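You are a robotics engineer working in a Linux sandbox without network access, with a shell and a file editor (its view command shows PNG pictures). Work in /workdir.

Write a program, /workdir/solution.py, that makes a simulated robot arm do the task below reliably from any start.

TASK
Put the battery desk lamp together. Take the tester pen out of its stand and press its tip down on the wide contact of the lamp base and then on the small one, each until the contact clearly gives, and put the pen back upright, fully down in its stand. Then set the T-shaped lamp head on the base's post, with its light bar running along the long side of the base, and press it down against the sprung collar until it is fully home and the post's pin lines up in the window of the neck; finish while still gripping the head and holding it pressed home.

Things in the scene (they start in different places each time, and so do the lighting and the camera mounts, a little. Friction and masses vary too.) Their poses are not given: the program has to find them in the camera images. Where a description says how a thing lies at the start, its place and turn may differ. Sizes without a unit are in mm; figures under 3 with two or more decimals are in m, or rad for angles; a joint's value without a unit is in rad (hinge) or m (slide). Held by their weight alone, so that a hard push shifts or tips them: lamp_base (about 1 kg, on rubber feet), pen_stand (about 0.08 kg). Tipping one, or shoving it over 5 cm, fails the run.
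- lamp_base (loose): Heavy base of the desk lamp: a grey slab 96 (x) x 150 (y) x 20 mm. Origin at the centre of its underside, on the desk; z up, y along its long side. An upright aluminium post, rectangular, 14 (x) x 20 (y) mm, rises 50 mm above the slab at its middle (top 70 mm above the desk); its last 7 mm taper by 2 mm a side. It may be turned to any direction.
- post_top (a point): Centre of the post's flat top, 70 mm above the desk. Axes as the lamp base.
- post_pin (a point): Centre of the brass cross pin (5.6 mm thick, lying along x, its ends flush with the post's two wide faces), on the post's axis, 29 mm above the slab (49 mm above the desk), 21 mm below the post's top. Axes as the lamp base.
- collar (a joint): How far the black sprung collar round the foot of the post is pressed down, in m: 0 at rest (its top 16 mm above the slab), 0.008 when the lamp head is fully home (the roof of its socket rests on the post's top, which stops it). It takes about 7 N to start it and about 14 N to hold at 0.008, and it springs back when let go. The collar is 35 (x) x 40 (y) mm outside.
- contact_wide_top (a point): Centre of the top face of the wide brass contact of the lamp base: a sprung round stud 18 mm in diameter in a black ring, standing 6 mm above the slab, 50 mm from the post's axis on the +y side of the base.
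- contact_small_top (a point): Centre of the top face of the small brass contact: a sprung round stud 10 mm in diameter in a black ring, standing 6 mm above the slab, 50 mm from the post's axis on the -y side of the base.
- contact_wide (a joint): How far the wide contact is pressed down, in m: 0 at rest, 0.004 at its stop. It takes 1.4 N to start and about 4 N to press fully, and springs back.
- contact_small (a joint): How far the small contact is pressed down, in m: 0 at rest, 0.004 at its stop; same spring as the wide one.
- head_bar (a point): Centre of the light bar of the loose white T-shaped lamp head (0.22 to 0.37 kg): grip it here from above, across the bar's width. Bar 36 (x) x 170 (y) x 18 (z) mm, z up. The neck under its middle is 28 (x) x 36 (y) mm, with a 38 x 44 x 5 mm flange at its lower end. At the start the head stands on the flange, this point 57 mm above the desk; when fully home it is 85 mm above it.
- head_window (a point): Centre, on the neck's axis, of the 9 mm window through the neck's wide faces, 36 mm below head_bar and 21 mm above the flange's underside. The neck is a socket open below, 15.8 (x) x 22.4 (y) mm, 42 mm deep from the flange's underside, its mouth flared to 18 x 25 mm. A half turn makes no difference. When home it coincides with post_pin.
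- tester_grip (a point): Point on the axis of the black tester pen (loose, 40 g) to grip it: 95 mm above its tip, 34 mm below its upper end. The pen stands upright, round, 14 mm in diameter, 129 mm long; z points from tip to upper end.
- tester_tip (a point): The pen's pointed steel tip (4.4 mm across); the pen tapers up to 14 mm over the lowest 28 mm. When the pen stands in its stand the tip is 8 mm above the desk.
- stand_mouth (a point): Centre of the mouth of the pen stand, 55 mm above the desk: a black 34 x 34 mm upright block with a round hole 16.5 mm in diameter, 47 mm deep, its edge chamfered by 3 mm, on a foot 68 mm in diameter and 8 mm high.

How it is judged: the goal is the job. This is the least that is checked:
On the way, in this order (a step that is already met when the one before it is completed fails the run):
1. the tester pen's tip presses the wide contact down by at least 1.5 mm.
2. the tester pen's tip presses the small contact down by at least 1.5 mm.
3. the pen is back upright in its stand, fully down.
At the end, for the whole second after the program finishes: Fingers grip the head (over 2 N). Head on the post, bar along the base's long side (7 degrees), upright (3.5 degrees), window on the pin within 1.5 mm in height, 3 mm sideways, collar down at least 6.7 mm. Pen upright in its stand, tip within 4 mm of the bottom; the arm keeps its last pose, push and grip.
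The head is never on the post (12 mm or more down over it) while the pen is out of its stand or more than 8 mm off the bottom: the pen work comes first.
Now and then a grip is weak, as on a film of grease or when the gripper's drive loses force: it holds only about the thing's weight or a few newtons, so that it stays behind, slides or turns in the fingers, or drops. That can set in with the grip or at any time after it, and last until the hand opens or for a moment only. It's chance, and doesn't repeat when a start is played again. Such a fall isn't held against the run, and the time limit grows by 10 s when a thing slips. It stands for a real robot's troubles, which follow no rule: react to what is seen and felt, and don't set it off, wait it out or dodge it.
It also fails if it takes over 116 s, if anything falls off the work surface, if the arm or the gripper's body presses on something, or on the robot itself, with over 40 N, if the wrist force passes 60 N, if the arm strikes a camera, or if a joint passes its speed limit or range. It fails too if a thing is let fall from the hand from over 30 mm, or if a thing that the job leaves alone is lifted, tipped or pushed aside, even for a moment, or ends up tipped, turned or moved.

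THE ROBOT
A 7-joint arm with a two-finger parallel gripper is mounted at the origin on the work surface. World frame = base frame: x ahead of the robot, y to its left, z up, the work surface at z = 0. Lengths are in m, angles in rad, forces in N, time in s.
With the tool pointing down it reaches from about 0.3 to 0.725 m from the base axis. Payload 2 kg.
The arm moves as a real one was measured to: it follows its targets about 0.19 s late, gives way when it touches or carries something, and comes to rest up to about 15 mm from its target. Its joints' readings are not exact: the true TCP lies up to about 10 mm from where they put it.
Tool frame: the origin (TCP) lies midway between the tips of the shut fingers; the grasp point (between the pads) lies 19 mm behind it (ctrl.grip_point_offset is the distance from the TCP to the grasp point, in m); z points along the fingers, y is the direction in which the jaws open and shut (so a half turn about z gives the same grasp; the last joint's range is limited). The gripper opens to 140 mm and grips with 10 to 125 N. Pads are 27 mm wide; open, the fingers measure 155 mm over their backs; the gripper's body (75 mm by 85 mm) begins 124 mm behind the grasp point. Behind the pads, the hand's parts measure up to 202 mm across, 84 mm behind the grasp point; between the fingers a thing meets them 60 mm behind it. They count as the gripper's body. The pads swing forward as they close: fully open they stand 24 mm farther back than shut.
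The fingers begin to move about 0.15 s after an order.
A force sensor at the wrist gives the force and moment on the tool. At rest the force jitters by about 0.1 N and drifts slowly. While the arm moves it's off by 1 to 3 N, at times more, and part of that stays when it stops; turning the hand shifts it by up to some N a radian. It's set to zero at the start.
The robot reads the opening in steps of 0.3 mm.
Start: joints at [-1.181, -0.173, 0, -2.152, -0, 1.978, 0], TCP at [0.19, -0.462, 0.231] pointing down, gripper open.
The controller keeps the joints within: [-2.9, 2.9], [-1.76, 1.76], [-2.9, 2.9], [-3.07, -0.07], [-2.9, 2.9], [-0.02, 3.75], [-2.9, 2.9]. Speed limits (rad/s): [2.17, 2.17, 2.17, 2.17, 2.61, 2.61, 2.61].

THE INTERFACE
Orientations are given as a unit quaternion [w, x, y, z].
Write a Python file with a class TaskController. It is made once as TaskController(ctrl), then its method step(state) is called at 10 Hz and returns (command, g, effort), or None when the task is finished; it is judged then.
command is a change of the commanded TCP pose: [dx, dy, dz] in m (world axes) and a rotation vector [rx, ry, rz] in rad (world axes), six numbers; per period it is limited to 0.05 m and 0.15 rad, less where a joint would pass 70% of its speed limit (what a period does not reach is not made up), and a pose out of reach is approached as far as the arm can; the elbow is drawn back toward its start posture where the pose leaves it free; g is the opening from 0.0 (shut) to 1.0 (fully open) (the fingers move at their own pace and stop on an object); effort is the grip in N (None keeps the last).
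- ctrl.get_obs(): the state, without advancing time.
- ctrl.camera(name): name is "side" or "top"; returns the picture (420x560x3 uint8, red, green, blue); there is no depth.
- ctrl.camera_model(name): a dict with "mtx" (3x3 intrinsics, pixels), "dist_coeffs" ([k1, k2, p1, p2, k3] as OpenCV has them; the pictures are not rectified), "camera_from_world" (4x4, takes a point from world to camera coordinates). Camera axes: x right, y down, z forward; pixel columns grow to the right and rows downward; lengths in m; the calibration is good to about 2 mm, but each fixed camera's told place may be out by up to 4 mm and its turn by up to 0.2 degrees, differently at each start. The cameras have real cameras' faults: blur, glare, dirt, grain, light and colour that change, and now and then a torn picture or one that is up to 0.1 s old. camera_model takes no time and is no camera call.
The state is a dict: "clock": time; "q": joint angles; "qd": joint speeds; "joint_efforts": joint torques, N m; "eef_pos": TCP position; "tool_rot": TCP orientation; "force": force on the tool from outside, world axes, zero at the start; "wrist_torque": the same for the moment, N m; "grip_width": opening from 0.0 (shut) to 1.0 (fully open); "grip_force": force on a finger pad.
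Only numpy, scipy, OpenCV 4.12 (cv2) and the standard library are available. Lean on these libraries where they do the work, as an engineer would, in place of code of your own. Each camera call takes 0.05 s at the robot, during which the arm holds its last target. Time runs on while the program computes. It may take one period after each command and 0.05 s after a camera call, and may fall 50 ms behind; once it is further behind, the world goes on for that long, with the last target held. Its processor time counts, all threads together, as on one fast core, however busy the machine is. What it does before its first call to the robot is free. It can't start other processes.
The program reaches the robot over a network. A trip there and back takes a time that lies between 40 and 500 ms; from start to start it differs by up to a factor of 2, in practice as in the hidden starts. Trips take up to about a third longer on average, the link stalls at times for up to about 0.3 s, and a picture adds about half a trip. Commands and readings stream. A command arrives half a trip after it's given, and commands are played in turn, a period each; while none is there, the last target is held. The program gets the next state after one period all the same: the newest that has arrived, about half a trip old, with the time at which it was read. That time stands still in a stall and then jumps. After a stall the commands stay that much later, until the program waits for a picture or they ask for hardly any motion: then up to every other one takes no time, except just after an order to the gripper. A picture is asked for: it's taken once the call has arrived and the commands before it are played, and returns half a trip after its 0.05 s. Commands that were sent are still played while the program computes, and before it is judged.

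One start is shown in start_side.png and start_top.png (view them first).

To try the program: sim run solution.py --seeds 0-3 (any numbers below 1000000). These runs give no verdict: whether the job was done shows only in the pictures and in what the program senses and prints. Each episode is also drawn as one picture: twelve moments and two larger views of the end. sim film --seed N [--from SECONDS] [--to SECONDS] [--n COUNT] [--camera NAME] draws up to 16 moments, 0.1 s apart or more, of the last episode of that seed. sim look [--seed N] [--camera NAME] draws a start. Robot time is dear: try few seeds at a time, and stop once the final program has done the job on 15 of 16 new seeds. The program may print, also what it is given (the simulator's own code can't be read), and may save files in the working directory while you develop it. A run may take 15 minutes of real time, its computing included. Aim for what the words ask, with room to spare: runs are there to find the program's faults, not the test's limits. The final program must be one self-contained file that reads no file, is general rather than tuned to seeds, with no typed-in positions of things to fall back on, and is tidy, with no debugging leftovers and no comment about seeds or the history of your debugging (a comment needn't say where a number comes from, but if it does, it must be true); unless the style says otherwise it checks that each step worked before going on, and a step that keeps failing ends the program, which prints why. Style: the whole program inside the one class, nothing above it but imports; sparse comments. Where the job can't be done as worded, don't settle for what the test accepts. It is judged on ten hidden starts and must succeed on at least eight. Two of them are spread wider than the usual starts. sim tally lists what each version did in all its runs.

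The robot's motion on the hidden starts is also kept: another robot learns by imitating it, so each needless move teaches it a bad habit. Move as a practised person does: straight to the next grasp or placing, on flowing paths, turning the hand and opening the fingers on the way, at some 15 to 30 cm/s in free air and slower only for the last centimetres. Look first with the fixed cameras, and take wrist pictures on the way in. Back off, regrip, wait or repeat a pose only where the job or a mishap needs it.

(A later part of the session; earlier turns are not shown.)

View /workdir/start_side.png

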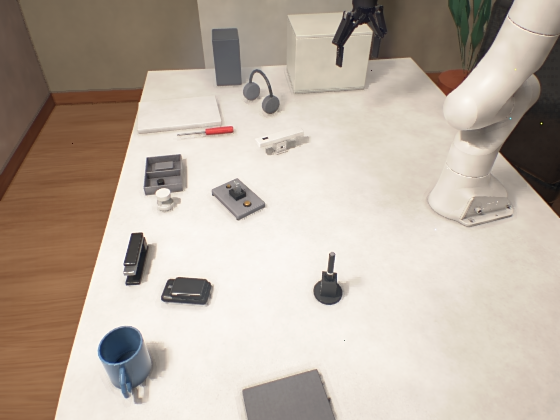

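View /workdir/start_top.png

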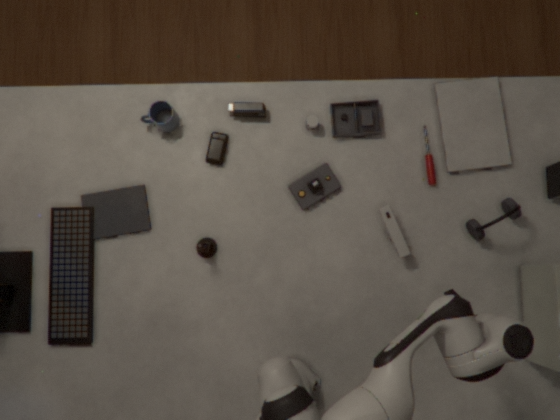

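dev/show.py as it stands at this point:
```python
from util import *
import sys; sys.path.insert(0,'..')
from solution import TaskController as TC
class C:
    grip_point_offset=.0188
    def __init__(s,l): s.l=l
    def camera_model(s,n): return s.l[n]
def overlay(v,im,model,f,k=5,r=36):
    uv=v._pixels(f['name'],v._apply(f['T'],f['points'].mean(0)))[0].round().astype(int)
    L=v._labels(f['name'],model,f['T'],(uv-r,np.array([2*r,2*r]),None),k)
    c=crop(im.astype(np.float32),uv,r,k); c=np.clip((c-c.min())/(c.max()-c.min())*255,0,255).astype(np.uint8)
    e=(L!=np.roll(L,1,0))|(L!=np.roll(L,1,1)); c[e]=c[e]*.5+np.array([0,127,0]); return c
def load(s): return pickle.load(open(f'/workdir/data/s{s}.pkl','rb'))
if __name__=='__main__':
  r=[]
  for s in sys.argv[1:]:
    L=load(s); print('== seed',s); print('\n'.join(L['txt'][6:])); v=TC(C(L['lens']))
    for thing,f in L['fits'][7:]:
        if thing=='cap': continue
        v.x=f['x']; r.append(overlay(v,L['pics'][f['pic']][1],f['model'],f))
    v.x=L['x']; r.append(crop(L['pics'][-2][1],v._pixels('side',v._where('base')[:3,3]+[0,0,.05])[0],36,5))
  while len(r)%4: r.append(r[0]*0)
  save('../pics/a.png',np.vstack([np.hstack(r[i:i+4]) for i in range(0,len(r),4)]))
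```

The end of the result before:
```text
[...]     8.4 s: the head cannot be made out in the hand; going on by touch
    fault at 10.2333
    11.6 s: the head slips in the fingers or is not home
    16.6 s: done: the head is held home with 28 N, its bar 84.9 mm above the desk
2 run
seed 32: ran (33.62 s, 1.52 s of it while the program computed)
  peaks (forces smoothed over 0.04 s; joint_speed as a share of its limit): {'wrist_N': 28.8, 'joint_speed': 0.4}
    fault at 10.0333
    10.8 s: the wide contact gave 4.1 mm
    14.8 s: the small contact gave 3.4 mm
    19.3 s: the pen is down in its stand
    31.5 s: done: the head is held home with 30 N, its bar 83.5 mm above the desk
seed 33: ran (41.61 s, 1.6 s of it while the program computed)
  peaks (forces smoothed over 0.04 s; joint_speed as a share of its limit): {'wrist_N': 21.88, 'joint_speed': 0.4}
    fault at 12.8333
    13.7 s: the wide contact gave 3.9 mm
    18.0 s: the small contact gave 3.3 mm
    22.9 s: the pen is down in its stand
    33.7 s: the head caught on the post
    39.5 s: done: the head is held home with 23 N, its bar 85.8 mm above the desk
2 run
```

```bash
cd /workdir/dev && python3 show.py 29 30 31 28| cut -c1-200; cp ../pics/a.png ../pics/a1.png;  python3 show.py 32 33 | cut -c1-200; cd ..; sim film --seed 28 --from 11 --to 16 --n 12 --camera side
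```

View /workdir/pics/a1.png

View /workdir/pics/a.png

```text
== seed 29
0.6 obs cap top True m 0.99 r_mm [-4.5  -2.64] sig 0.98 sd [0.2  0.16]
4.0 obs hand side True m 0.97 r_mm [-6.48 -5.85] sig 1.85 sd [0.41 0.55]
5.0 lower 1.0s False err [ 0.37  0.18 -5.14 -0.42  1.15 14.78] 
       80.8:0.0 80.8:0.3 80.8:0.3 80.8:0.2 81.0:0.4 79.7:0.5 74.3:0.5 67.0:-0.2 57.9:0.1 50.3:0.0 43.3:-0.4
5.6 grip head 32.54 81.40 [ 1.34 -1.82  0.91 -0.66] held [-1.15 -0.02  1.58  0.1  -1.05  0.  ]
8.8 obs held side True m 0.42 r_mm [-2.8  -3.83 -0.48] sig 1.61 sd [0.79 0.6  0.6 ]
12.4 lower 3.7s True err [-0.85 -0.59 -3.55 21.37  3.63 -3.62] 
       51.0:1.0 46.7:0.5 42.1:0.1 36.4:-0.1 34.0:7.0 33.9:8.6 33.2:9.1 31.7:10.2 30.0:11.4 28.4:12.4 27.0:13.3 26.5:18.2
12.9 !!!!!! done: the head is held home with 23 N, its bar 83.3 mm above the desk
== seed 30
0.5 obs cap top True m 0.87 r_mm [-5.53  0.16] sig 1.10 sd [0.48 0.71]
5.9 obs hand side True m 0.95 r_mm [-7.66 -1.96] sig 1.67 sd [0.34 0.6 ]
7.0 lower 1.1s False err [ 2.72  2.45 -2.94 21.74  6.3  -9.1 ] 
       81.9:0.0 81.7:-0.3 81.7:-0.2 81.7:-0.3 81.2:0.1 79.2:0.1 73.4:0.6 65.9:-0.6 55.8:-0.4 48.1:-0.0 41.1:-0.4
7.5 grip head 33.11 80.67 [ -1.25  -0.13  -2.07 -13.83] held [ -0.32  -0.01  -2.45   0.07 -13.96   0.  ]
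10.1 obs held side True m 0.94 r_mm [ 1.54 -0.03  0.6 ] sig 0.88 sd [0.57 0.59 0.45]
13.0 lower 2.9s False err [-0.25  0.48  1.72 -1.37  1.8  10.9 ] 
       60.1:-0.0 58.0:-0.4 55.9:0.5 53.3:0.2 48.8:0.8 44.1:0.1 38.4:0.1 34.2:3.6 32.3:4.0 30.3:3.8 26.2:3.8 21.3:3.0
13.0 !!!!!! the head slips in the fingers or is not home
15.3 lower 1.1s False err [-4.96  0.2   0.35 -2.68 17.08 10.87] 
       76.6:0.0 78.2:-0.3 78.1:-0.9 78.0:-0.6 78.0:-0.1 77.3:-0.3 75.8:-0.5 74.5:-0.0 73.9:-0.0 73.9:-0.2 73.9:0.0 73.9:-0.0
15.8 grip head 33.39 80.09 [ 2.05 -0.53 -2.15 -3.21] held [-1.58  0.02 -2.41 -0.11 -3.14  0.  ]
17.2 lower 1.4s True err [-0.18  0.09 -5.08 -5.9  14.77 10.81] 
       37.0:-2.8 36.9:-1.5 36.8:0.1 36.1:1.3 34.3:2.3 31.7:4.2 29.6:5.8 28.4:10.1 28.3:12.8 28.2:15.2 28.2:17.2 28.1:19.4
17.7 !!!!!! done: the head is held home with 23 N, its bar 85.0 mm above the desk
== seed 31
0.5 obs cap top True m 0.98 r_mm [-4.23 -0.54] sig 0.83 sd [0.27 0.28]
4.1 obs hand side True m 0.85 r_mm [-4.12 -5.61] sig 1.34 sd [0.75 2.3 ]
5.0 lower 0.9s False err [ 1.76 -0.8  -7.24  1.49 -1.77 -9.87] 
       82.2:0.0 82.4:-0.0 82.3:-0.0 82.3:-0.0 81.6:0.5 77.9:0.3 71.0:0.4 62.9:-0.4 53.0:0.1 45.4:-0.5
5.5 grip head 32.83 82.06 [-0.38 -1.42 -0.06 -8.5 ] held [-0.69 -0.01  0.07  0.04 -8.47  0.  ]
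8.0 obs held side False m 0.71 r_mm [-1.71 10.49 -6.92] sig 5.20 sd [0.37 1.7  1.15]
8.4 obs held side False m 0.63 r_mm [-1.52  7.75 -4.18] sig 3.41 sd [0.39 1.68 1.12]
8.4 !!!!!! the head cannot be made out in the hand; going on by touch
11.6 lower 3.2s False err [ -0.89   1.39   0.49  11.55  -0.98 -13.53] 
       58.5:-0.0 56.3:-0.1 54.1:-0.1 51.7:0.3 49.8:3.8 48.4:4.6 46.2:4.5 42.4:4.3 37.2:3.8 32.1:4.1 26.7:3.9 22.5:4.5
11.6 !!!!!! the head slips in the fingers or is not home
13.9 lower 1.0s False err [ -4.42   0.93   0.11  25.01  11.8  -12.13] 
       69.0:0.0 76.2:-0.2 78.5:-0.6 78.4:-1.1 78.4:-0.8 78.4:-0.8 78.4:-0.6 77.4:-0.1 75.7:-0.2 74.5:0.0 74.1:0.0
14.6 grip head 33.11 80.69 [  2.47  -1.44  -1.54 -22.95] held [  1.01   0.02  -1.56  -0.13 -22.17   0.  ]
16.1 lower 1.5s True err [  0.15   0.01  -5.09   2.95  14.74 -12.31] 
       36.1:0.6 36.1:0.7 36.0:1.3 35.9:1.1 35.3:1.9 33.6:3.0 31.2:5.2 29.0:7.3 28.3:12.1 28.3:14.3 28.2:17.2 28.1:20.6
16.6 !!!!!! done: the head is held home with 28 N, its bar 84.9 mm above the desk
== seed 28
0.6 obs cap top True m 0.97 r_mm [-3.59 -2.54] sig 0.84 sd [0.24 0.28]
4.3 obs hand side True m 0.94 r_mm [-3.43 -6.24] sig 1.54 sd [0.56 0.99]
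5.3 lower 1.0s False err [ 0.79 -0.98 -5.09 -3.73 -0.5  -7.05] 
       80.8:0.0 80.9:0.1 80.9:0.2 80.9:-0.0 80.9:0.1 79.4:0.3 74.6:0.9 67.1:0.5 58.2:-0.0 49.8:-0.4 43.3:-0.3
5.8 grip head 36.22 3.09 [-0.56 -0.19 -0.76 -1.85] held [-0.45 -0.   -0.81  0.03 -1.85  0.  ]
8.7 obs held side False m 0.82 r_mm [ -1.05 -12.22   6.75] sig 6.81 sd [0.91 1.2  0.92]
8.7 obs held side True m 0.82 r_mm [ -1.05 -12.22   6.75] sig 1.64 sd [0.91 1.2  0.92]
11.4 lower 2.8s True err [  1.57   3.22 -34.77  13.48  -7.68 -11.4 ] 
       71.6:0.2 71.0:-0.1 69.9:-0.1 68.3:-0.1 66.5:-0.0 64.6:0.1 63.1:-0.2 61.6:0.3 59.6:0.1 58.0:4.5 58.0:4.8 57.8:8.4
12.3 !!!!!! the head slips in the fingers or is not home
13.1 lower 0.3s False err [  2.64   6.65  -5.43 187.99  32.8  -14.69] 
       97.7:0.0 86.4:-1.2 80.9:-1.0 79.6:0.6
14.0 !!!!!! the fingers missed the head
19.8 obs head top True m 0.65 r_mm [22.14  0.56  7.45] sig 0.52 sd [0.79 1.34 0.92]
19.8 obs head side False m 0.76 r_mm [-22.02  -0.06  -7.48] sig 12.88 sd [0.69 0.97 0.76]
== seed 32
0.4 obs cap top True m 0.98 r_mm [-3.82 -1.63] sig 0.78 sd [0.27 0.2 ]
4.2 obs hand side True m 0.94 r_mm [-5.41 -5.23] sig 1.62 sd [0.52 1.3 ]
4.5 obs cap top True m 0.97 r_mm [-3.89 -0.92] sig 1.14 sd [0.38 0.35]
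5.8 lower 1.3s False err [ 0.86 -0.83 -4.35 -2.94 -0.74 -7.78] 
       150.1:0.3 150.1:0.5 150.1:0.3 149.1:-0.2 145.4:0.7 138.6:0.6 129.5:0.3 119.4:-0.4 109.6:0.1 101.5:-1.2 94.3:-0.6 88.6:-0.1
6.3 grip pen 11.89 58.29 [-0.17 -0.13  0.15  0.54] held [-0.08 -0.    0.2   0.02  0.46  0.  ]
8.8 obs held side True m 0.95 r_mm [-0.8  -1.02 -0.4 ] sig 0.67 sd [0.46 0.92 1.38]
10.8 lower 2.0s True err [-1.1  -0.51 -4.65 -0.43  1.83 -0.28] 
       42.8:-0.2 36.4:-0.3 32.5:-0.3 30.3:0.0 29.1:-0.0 27.5:0.0 25.7:1.3 24.7:2.2 24.1:2.1 23.4:3.0 22.5:3.7 21.7:5.4
10.8 felt 22.50 None [-0.85] 0.53
10.8 !!!!!! the wide contact gave 4.1 mm
12.8 obs held side True m 0.96 r_mm [1.21 0.88 0.53] sig 0.96 sd [0.42 0.76 1.12]
14.8 lower 2.0s True err [-1.86 -0.35 -6.24  4.6   4.23 -5.41] 
       45.3:0.2 38.5:-0.9 34.4:-0.1 31.4:-0.1 29.7:0.3 28.2:0.1 26.6:1.7 25.9:2.5 25.2:2.9 24.3:3.6 23.3:3.9 23.2:5.4
14.8 felt 22.50 None [0.74] 0.37
14.8 !!!!!! the small contact gave 3.4 mm
17.1 obs held side True m 0.96 r_mm [ 0.12  0.02 -1.4 ] sig 0.69 sd [0.48 1.02 1.88]
17.1 obs stand side True m 0.98 r_mm [-0.15  0.73 -1.53] sig 0.26 sd [0.33 0.57 0.89]
19.0 lower 1.9s True err [ 0.21  0.04 -7.08  2.23 -1.6   9.5 ] 
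       64.7:0.3 55.4:0.1 45.2:0.4 35.6:-0.1 27.2:-0.5 20.5:-1.2 15.9:-0.5 13.3:-0.5 12.0:0.1 10.9:0.2 9.6:0.2 8.1:5.1
19.3 !!!!!! the pen is down in its stand
23.0 obs hand side True m 0.98 r_mm [-1.37 -0.66] sig 0.46 sd [0.23 0.4 ]
24.1 lower 1.1s False err [-0.35  3.57 -2.54 20.79 13.37 11.69] 
       85.2:0.0 85.6:0.3 85.5:0.1 85.4:0.7 84.3:0.8 80.1:0.0 73.0:0.7 63.8:0.1 54.5:-0.3 46.5:-0.7 40.7:-0.7
24.6 grip head 33.11 81.91 [  0.86  -0.88  -0.64 -20.83] held [  0.14  -0.01  -0.38   0.03 -20.57   0.  ]
27.4 obs held side True m 0.90 r_mm [ 1.51 -0.74 -0.97] sig 1.28 sd [0.44 0.36 0.36]
31.0 lower 3.6s True err [-0.81  0.7  -3.69 -1.04  7.21  8.84] 
       54.8:-0.1 52.5:0.2 49.6:0.4 45.8:0.3 40.6:0.1 35.4:-0.2 33.5:7.4 33.2:8.7 32.0:9.6 29.9:11.6 27.5:13.4 26.7:20.3
31.5 !!!!!! done: the head is held home with 30 N, its bar 83.5 mm above the desk
== seed 33
0.6 obs cap top True m 0.99 r_mm [-0.93 -0.78] sig 0.23 sd [0.22 0.17]
5.9 obs hand side True m 0.95 r_mm [-11.08  -1.61] sig 2.38 sd [0.32 0.75]
6.4 obs cap top True m 0.98 r_mm [-6.34 -1.92] sig 1.81 sd [0.25 0.29]
7.8 lower 1.5s False err [-0.36  1.34 -4.24 20.63 11.9  -1.75] 
       149.9:-0.3 149.3:-0.0 148.3:-0.0 147.6:0.3 145.1:0.7 140.2:0.6 131.5:-0.1 122.4:-0.5 111.4:-0.5 102.0:0.1 94.2:-0.2 88.4:-0.5
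8.5 grip pen 12.17 58.21 [  1.04  -0.13  -3.99 -22.74] held [  1.44   0.01  -4.33  -0.11 -21.03   0.  ]
11.7 obs held side True m 0.98 r_mm [ 0.42 -2.08 -1.05] sig 1.26 sd [0.34 0.84 1.03]
13.7 lower 2.1s True err [ 0.1   0.12 -4.26  3.2   1.53  4.02] 
       39.2:-0.6 34.0:-0.8 30.7:-0.5 29.5:-0.0 28.3:-0.0 26.7:-0.1 25.2:1.2 24.2:2.0 23.6:2.6 22.8:2.6 22.0:3.6 21.3:5.5
13.7 felt 22.50 None [-1.24] 0.73
13.7 !!!!!! the wide contact gave 3.9 mm
15.8 obs held side True m 0.95 r_mm [ 1.95  0.18 -1.14] sig 1.54 sd [0.47 1.29 1.66]
18.0 lower 2.1s True err [-0.45 -0.05 -4.81 -3.01  0.57 -0.94] 
       42.6:0.0 36.7:-0.5 33.2:-0.6 31.2:-0.5 29.9:-0.5 28.5:0.0 26.7:0.0 25.1:1.5 24.3:2.1 23.6:2.6 22.9:3.3 21.8:6.4
18.0 felt 22.50 None [-0.69] 0.29
18.0 !!!!!! the small contact gave 3.3 mm
20.8 obs held side True m 0.97 r_mm [0.08 2.62 1.59] sig 1.11 sd [0.35 1.41 1.39]
20.8 obs stand side True m 0.98 r_mm [-1.96 -0.13  0.44] sig 0.21 sd [0.25 0.26 0.6 ]
22.6 lower 1.9s True err [-1.19  0.3  -9.71  5.92 -0.9  -3.28] 
       70.0:0.2 62.7:0.4 54.1:-0.0 44.9:-0.2 36.3:0.1 27.7:-0.1 20.4:-0.5 15.6:-0.5 12.8:-0.2 11.3:0.0 10.7:2.2 10.7:2.5
22.9 !!!!!! the pen is down in its stand
27.4 obs hand side True m 0.76 r_mm [-0.38 -2.84] sig 0.68 sd [0.74 2.62]
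28.4 lower 1.0s False err [ -1.2   -3.    -6.99 -19.87   9.15   9.74] 
       84.0:0.0 83.9:0.2 83.9:0.4 83.9:0.3 83.8:0.3 82.8:0.4 78.2:-0.2 69.9:0.2 60.7:-0.2 51.8:0.1 45.2:-0.5
29.0 grip head 33.11 81.00 [ 2.06  1.22 -0.15 20.02] held [ 0.49  0.03 -0.12 -0.15 19.76  0.  ]
32.1 obs held side True m 0.68 r_mm [ 3.4  -0.09 -0.69] sig 1.25 sd [0.97 0.54 0.53]
33.7 lower 1.6s True err [ -0.25   3.39 -46.74  20.58   0.61  12.79] 
       101.8:0.6 100.0:0.3 94.6:0.4 87.5:0.5 83.3:-0.5 83.3:-0.4 72.4:-0.3 71.0:-0.1 70.4:-0.1 70.0:2.7 69.9:4.4 69.7:6.2
33.7 !!!!!! the head caught on the post
33.7 felt 70.00 None [-0.26] 0.14
35.2 obs held side True m 0.60 r_mm [ 2.02  1.87 -0.82] sig 1.87 sd [1.3  0.62 0.62]
39.0 lower 3.7s True err [-1.3  -0.87 -5.99 21.7  11.58  7.32] 
       49.3:0.4 44.7:0.3 39.6:0.7 36.3:6.8 36.1:8.0 35.5:8.3 34.3:9.9 32.5:11.0 30.9:12.2 29.7:13.3 29.0:17.3 29.0:18.1
39.5 !!!!!! done: the head is held home with 23 N, its bar 85.8 mm above the desk
picture: /workdir/pics/part_2_28.png
```

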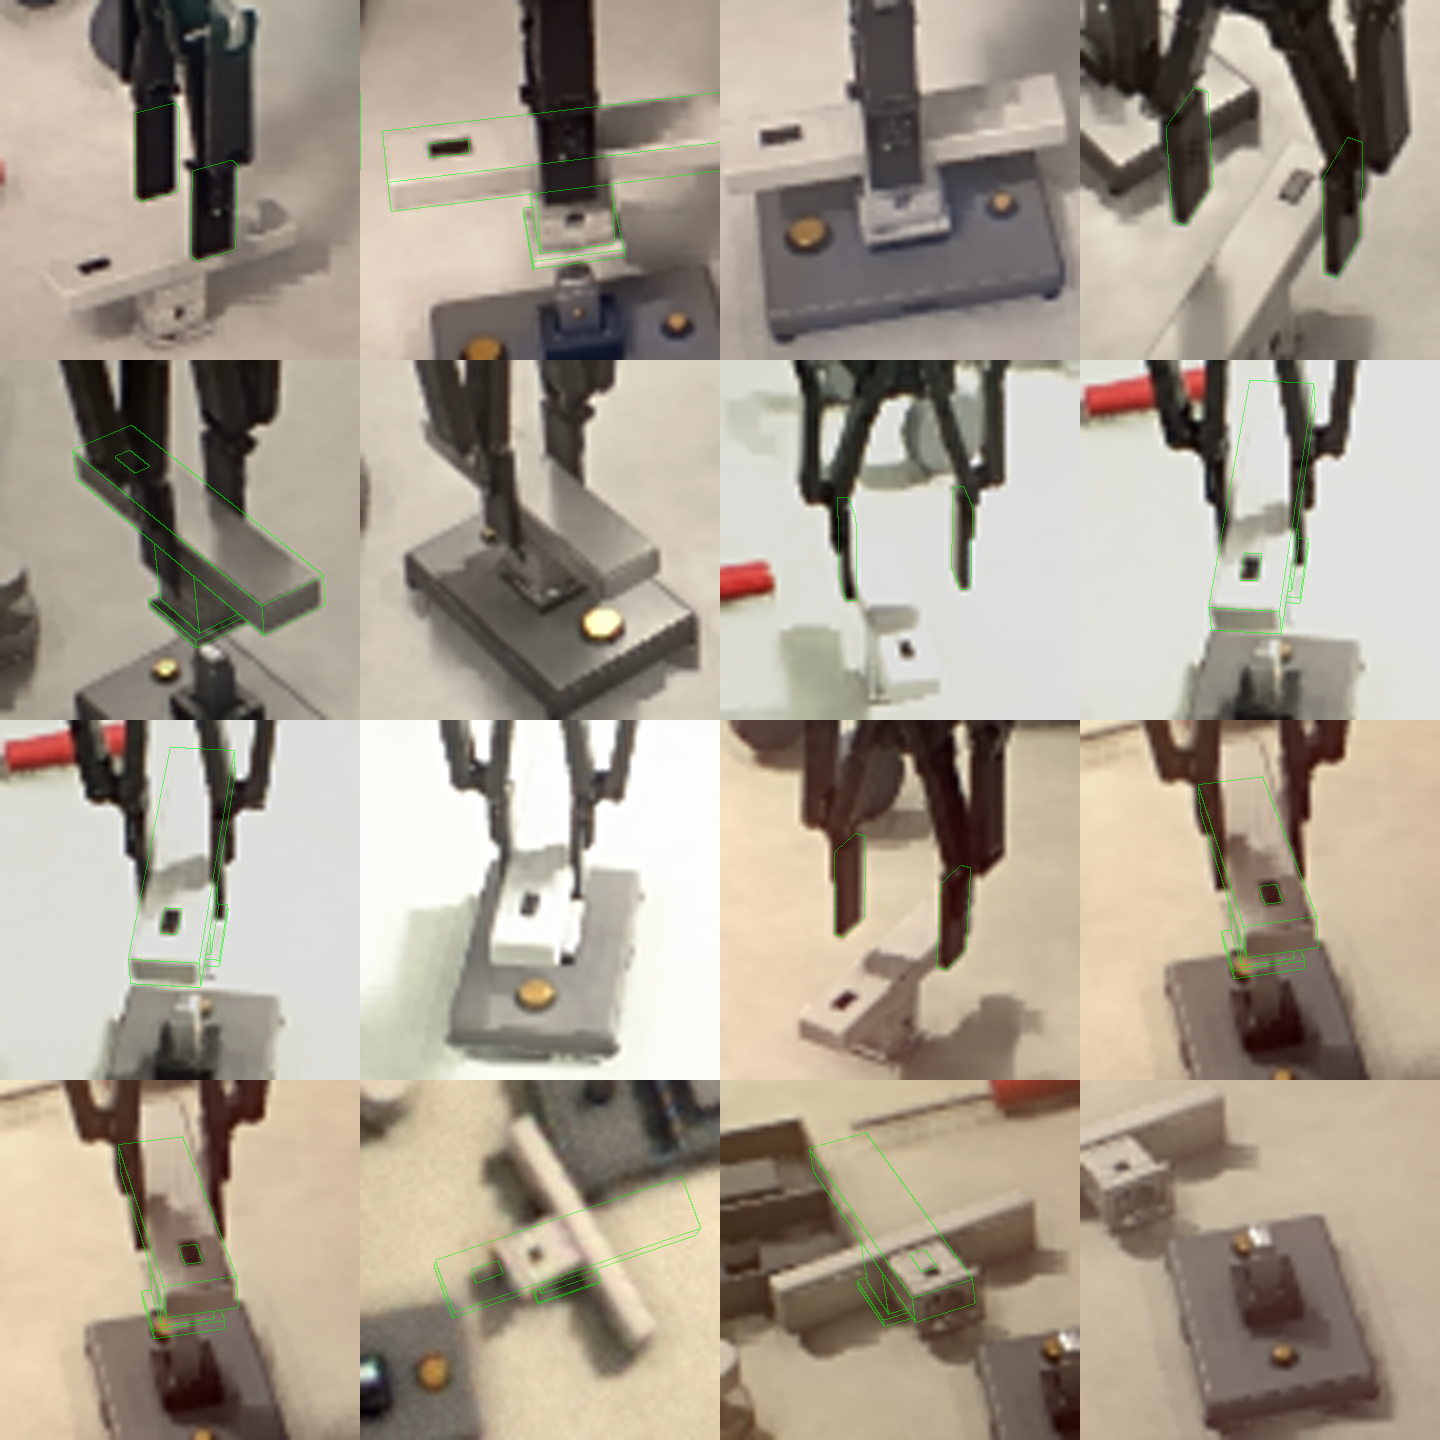

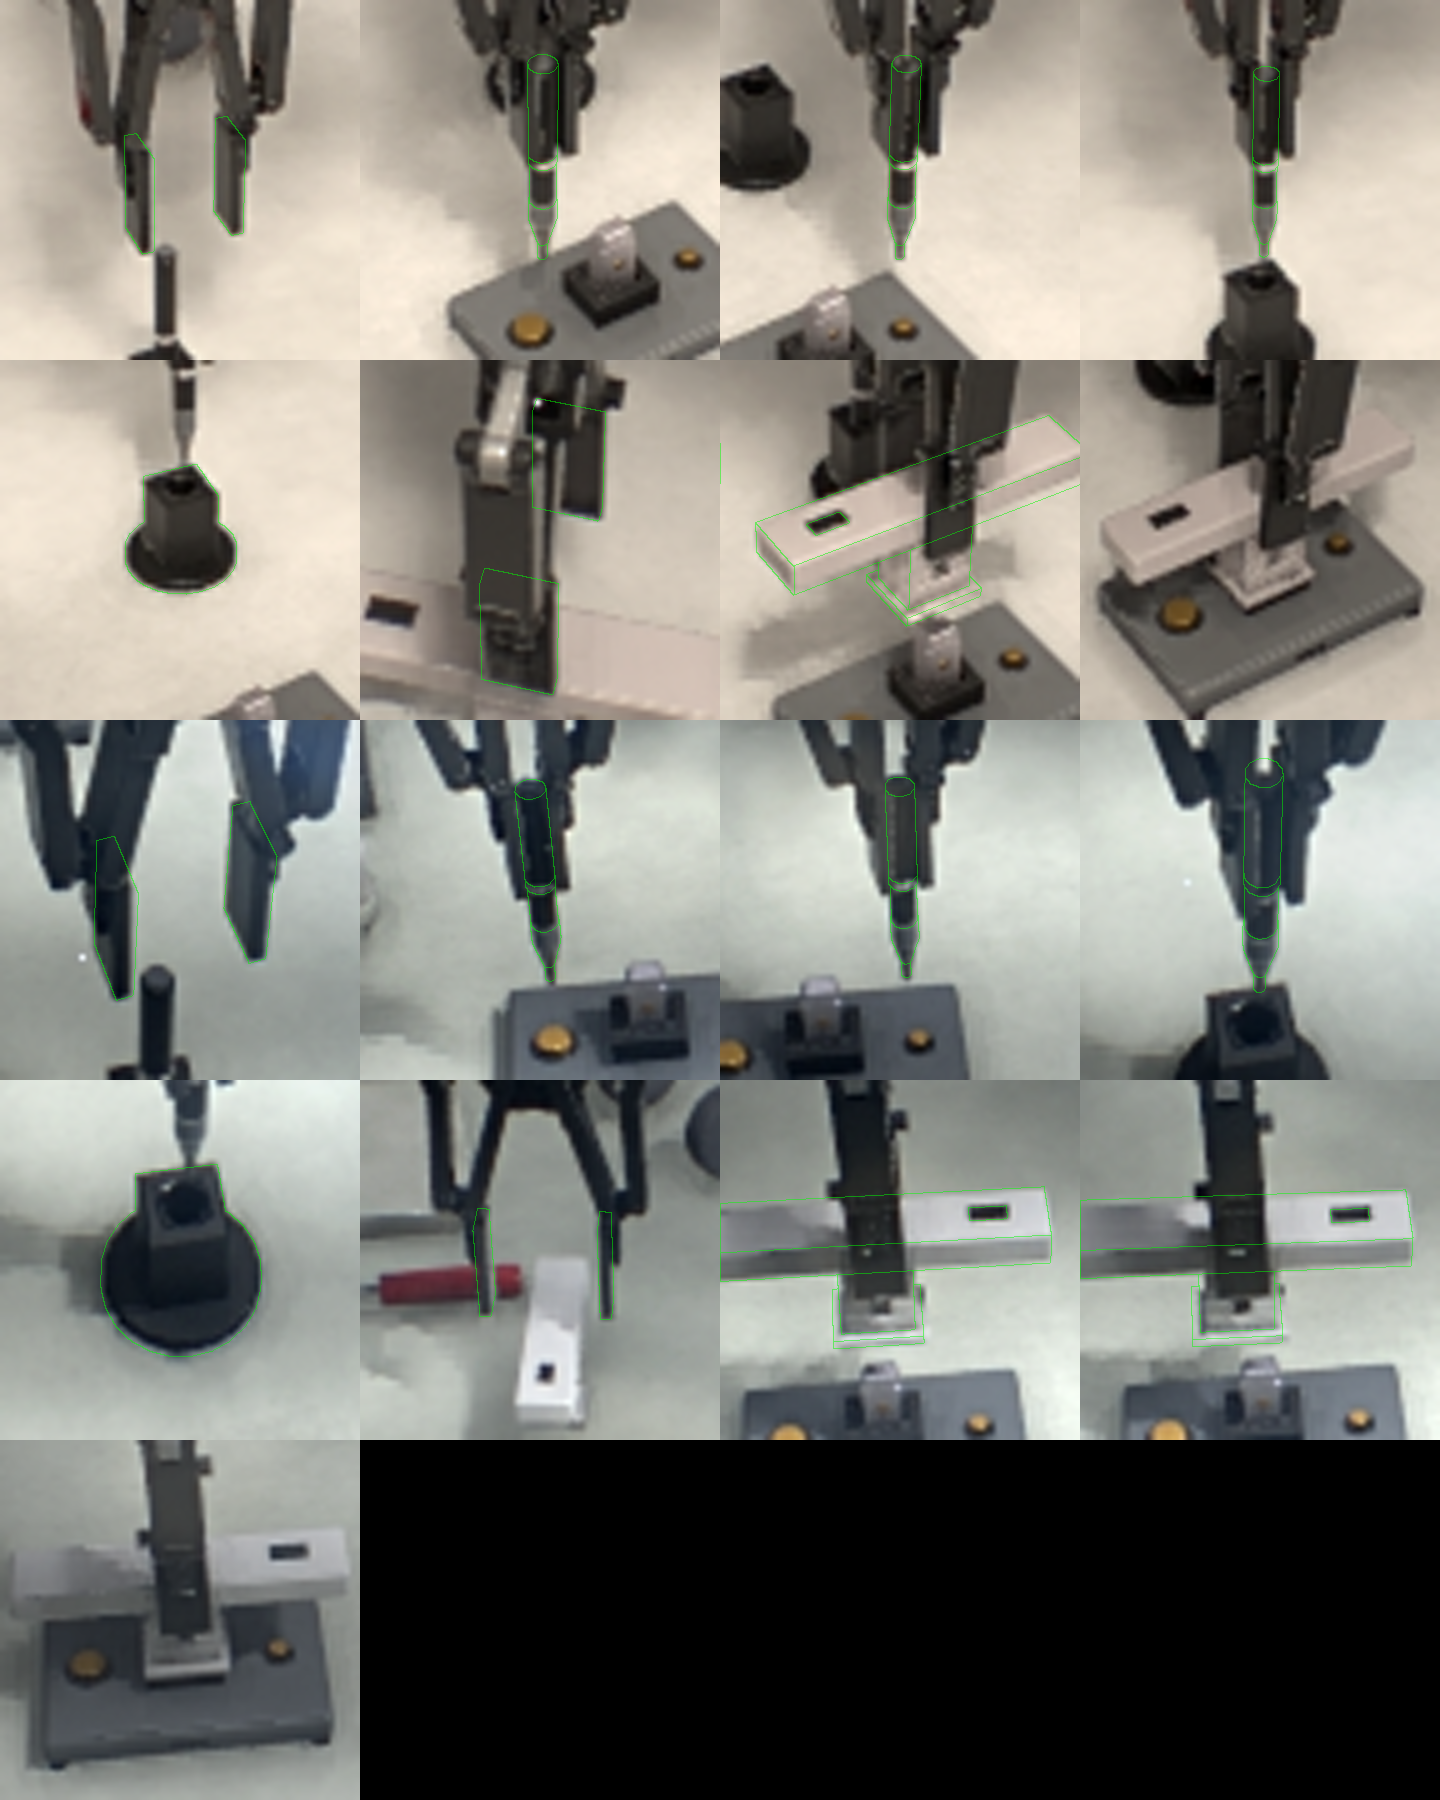

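View /workdir/pics/part_2_28.png

```bash
cd /workdir/dev && cat > /tmp/a.py <<'E'
import sys; sys.path.insert(0,'/workdir/dev')
from show import *
r=[]
for s in (28,31):
    L=load(s); v=TC(C(L['lens']))
    print(s,' '.join('%.1f:%.0f/%.1f'%(st['clock'],st['grip_force'],st['grip_width']*140) for st,*_ in L['steps'] if 5.3<st['clock']<9))
    f=[f for th,f in L['fits'] if th=='held'][0]
    n,im,v.state,v.x,P,v.holding,v.gripped,bd=L['pics'][f['pic']]
    g=dict(f); g['T']=v._where('held')
    r.append(np.hstack([overlay(v,im,f['model'],g,8,36),overlay(v,im,f['model'],f,8,36),crop(im,v._pixels('side',v._apply(f['T'],f['points'].mean(0)))[0],36,8)]))
    print(v._between(g['T'],f['T'])*1e3, f['colours'].mean(1))
save('/workdir/pics/a.png',np.vstack(r))
E
python3 /tmp/a.py
```

View /workdir/pics/a.png

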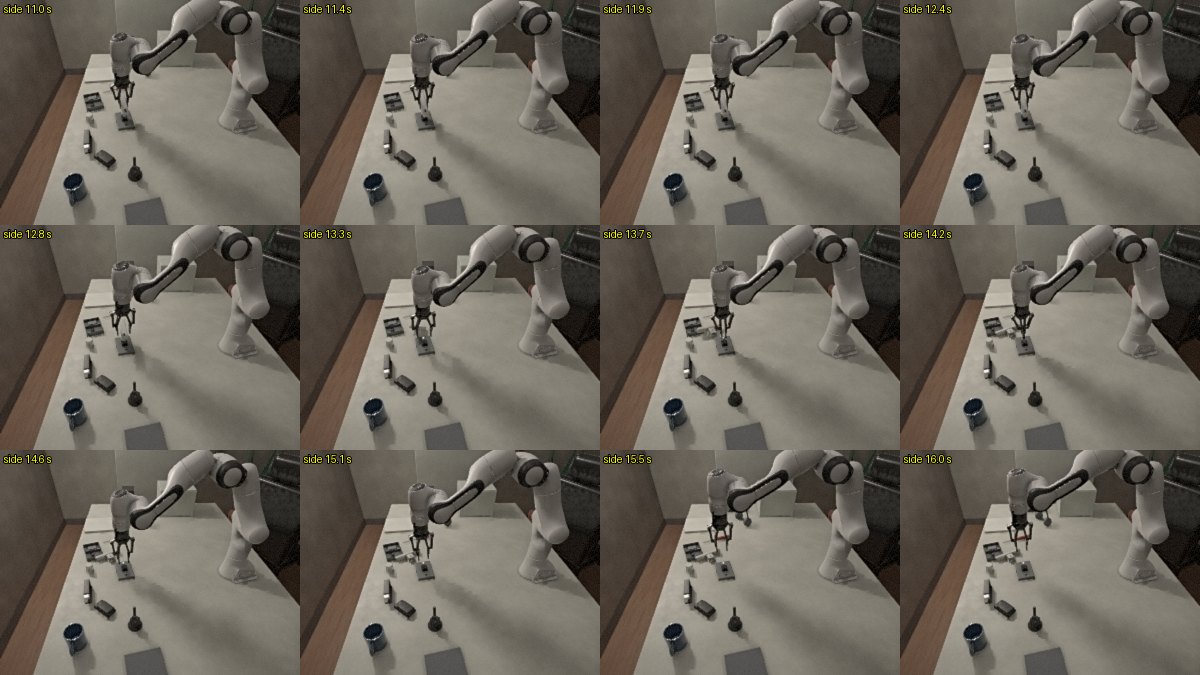

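```text
28 5.4:0/69.1 5.5:0/69.1 5.6:0/69.1 5.7:0/59.1 5.8:3/36.2 5.9:82/32.8 6.0:82/32.8 6.1:82/32.8 6.2:82/32.8 6.3:82/32.8 6.4:82/32.8 6.5:82/32.8 6.6:82/32.8 6.7:82/32.8 6.8:82/32.8 6.9:82/32.8 7.0:82/32.8 7.1:82/32.8 7.2:82/32.8 7.3:82/32.8 7.4:82/32.8 7.5:82/32.8 7.6:82/32.8 7.7:82/32.8 7.8:82/32.8 7.9:82/32.8 8.0:82/32.8 8.1:82/32.8 8.2:82/32.8 8.3:82/32.8 8.8:82/32.8 8.9:82/32.8
[ -1.92369352  14.82911837 -11.38639791 177.87136814  33.54626299
   2.38299216] [0.22206328 0.96933366 0.62819438 0.99185221 0.64617865 0.87133291
 0.85192306]
31 5.4:0/46.7 5.5:82/32.8 5.6:83/32.8 5.7:83/32.8 5.8:83/32.8 5.9:83/32.8 6.0:83/32.8 6.1:82/32.8 6.2:82/32.8 6.2:82/32.8 6.4:82/32.8 6.5:82/32.8 6.5:82/32.8 6.7:82/32.8 6.8:82/32.8 6.8:82/32.8 7.0:82/32.8 7.1:82/32.8 7.2:82/32.8 7.3:82/32.8 7.4:82/32.8 7.4:82/32.8 7.6:82/32.8 7.7:82/32.8 7.8:82/32.8 8.6:82/32.8 8.7:82/32.8 8.8:82/32.8 8.9:82/32.8 8.9:82/32.8
[  -3.02959233  -12.84566225   11.18246791 -175.49779074   28.0497082
    1.43290232] [0.41911785 1.02253941 1.01384368 1.10734981 0.69951396 1.04124179
 1.06487061]
```

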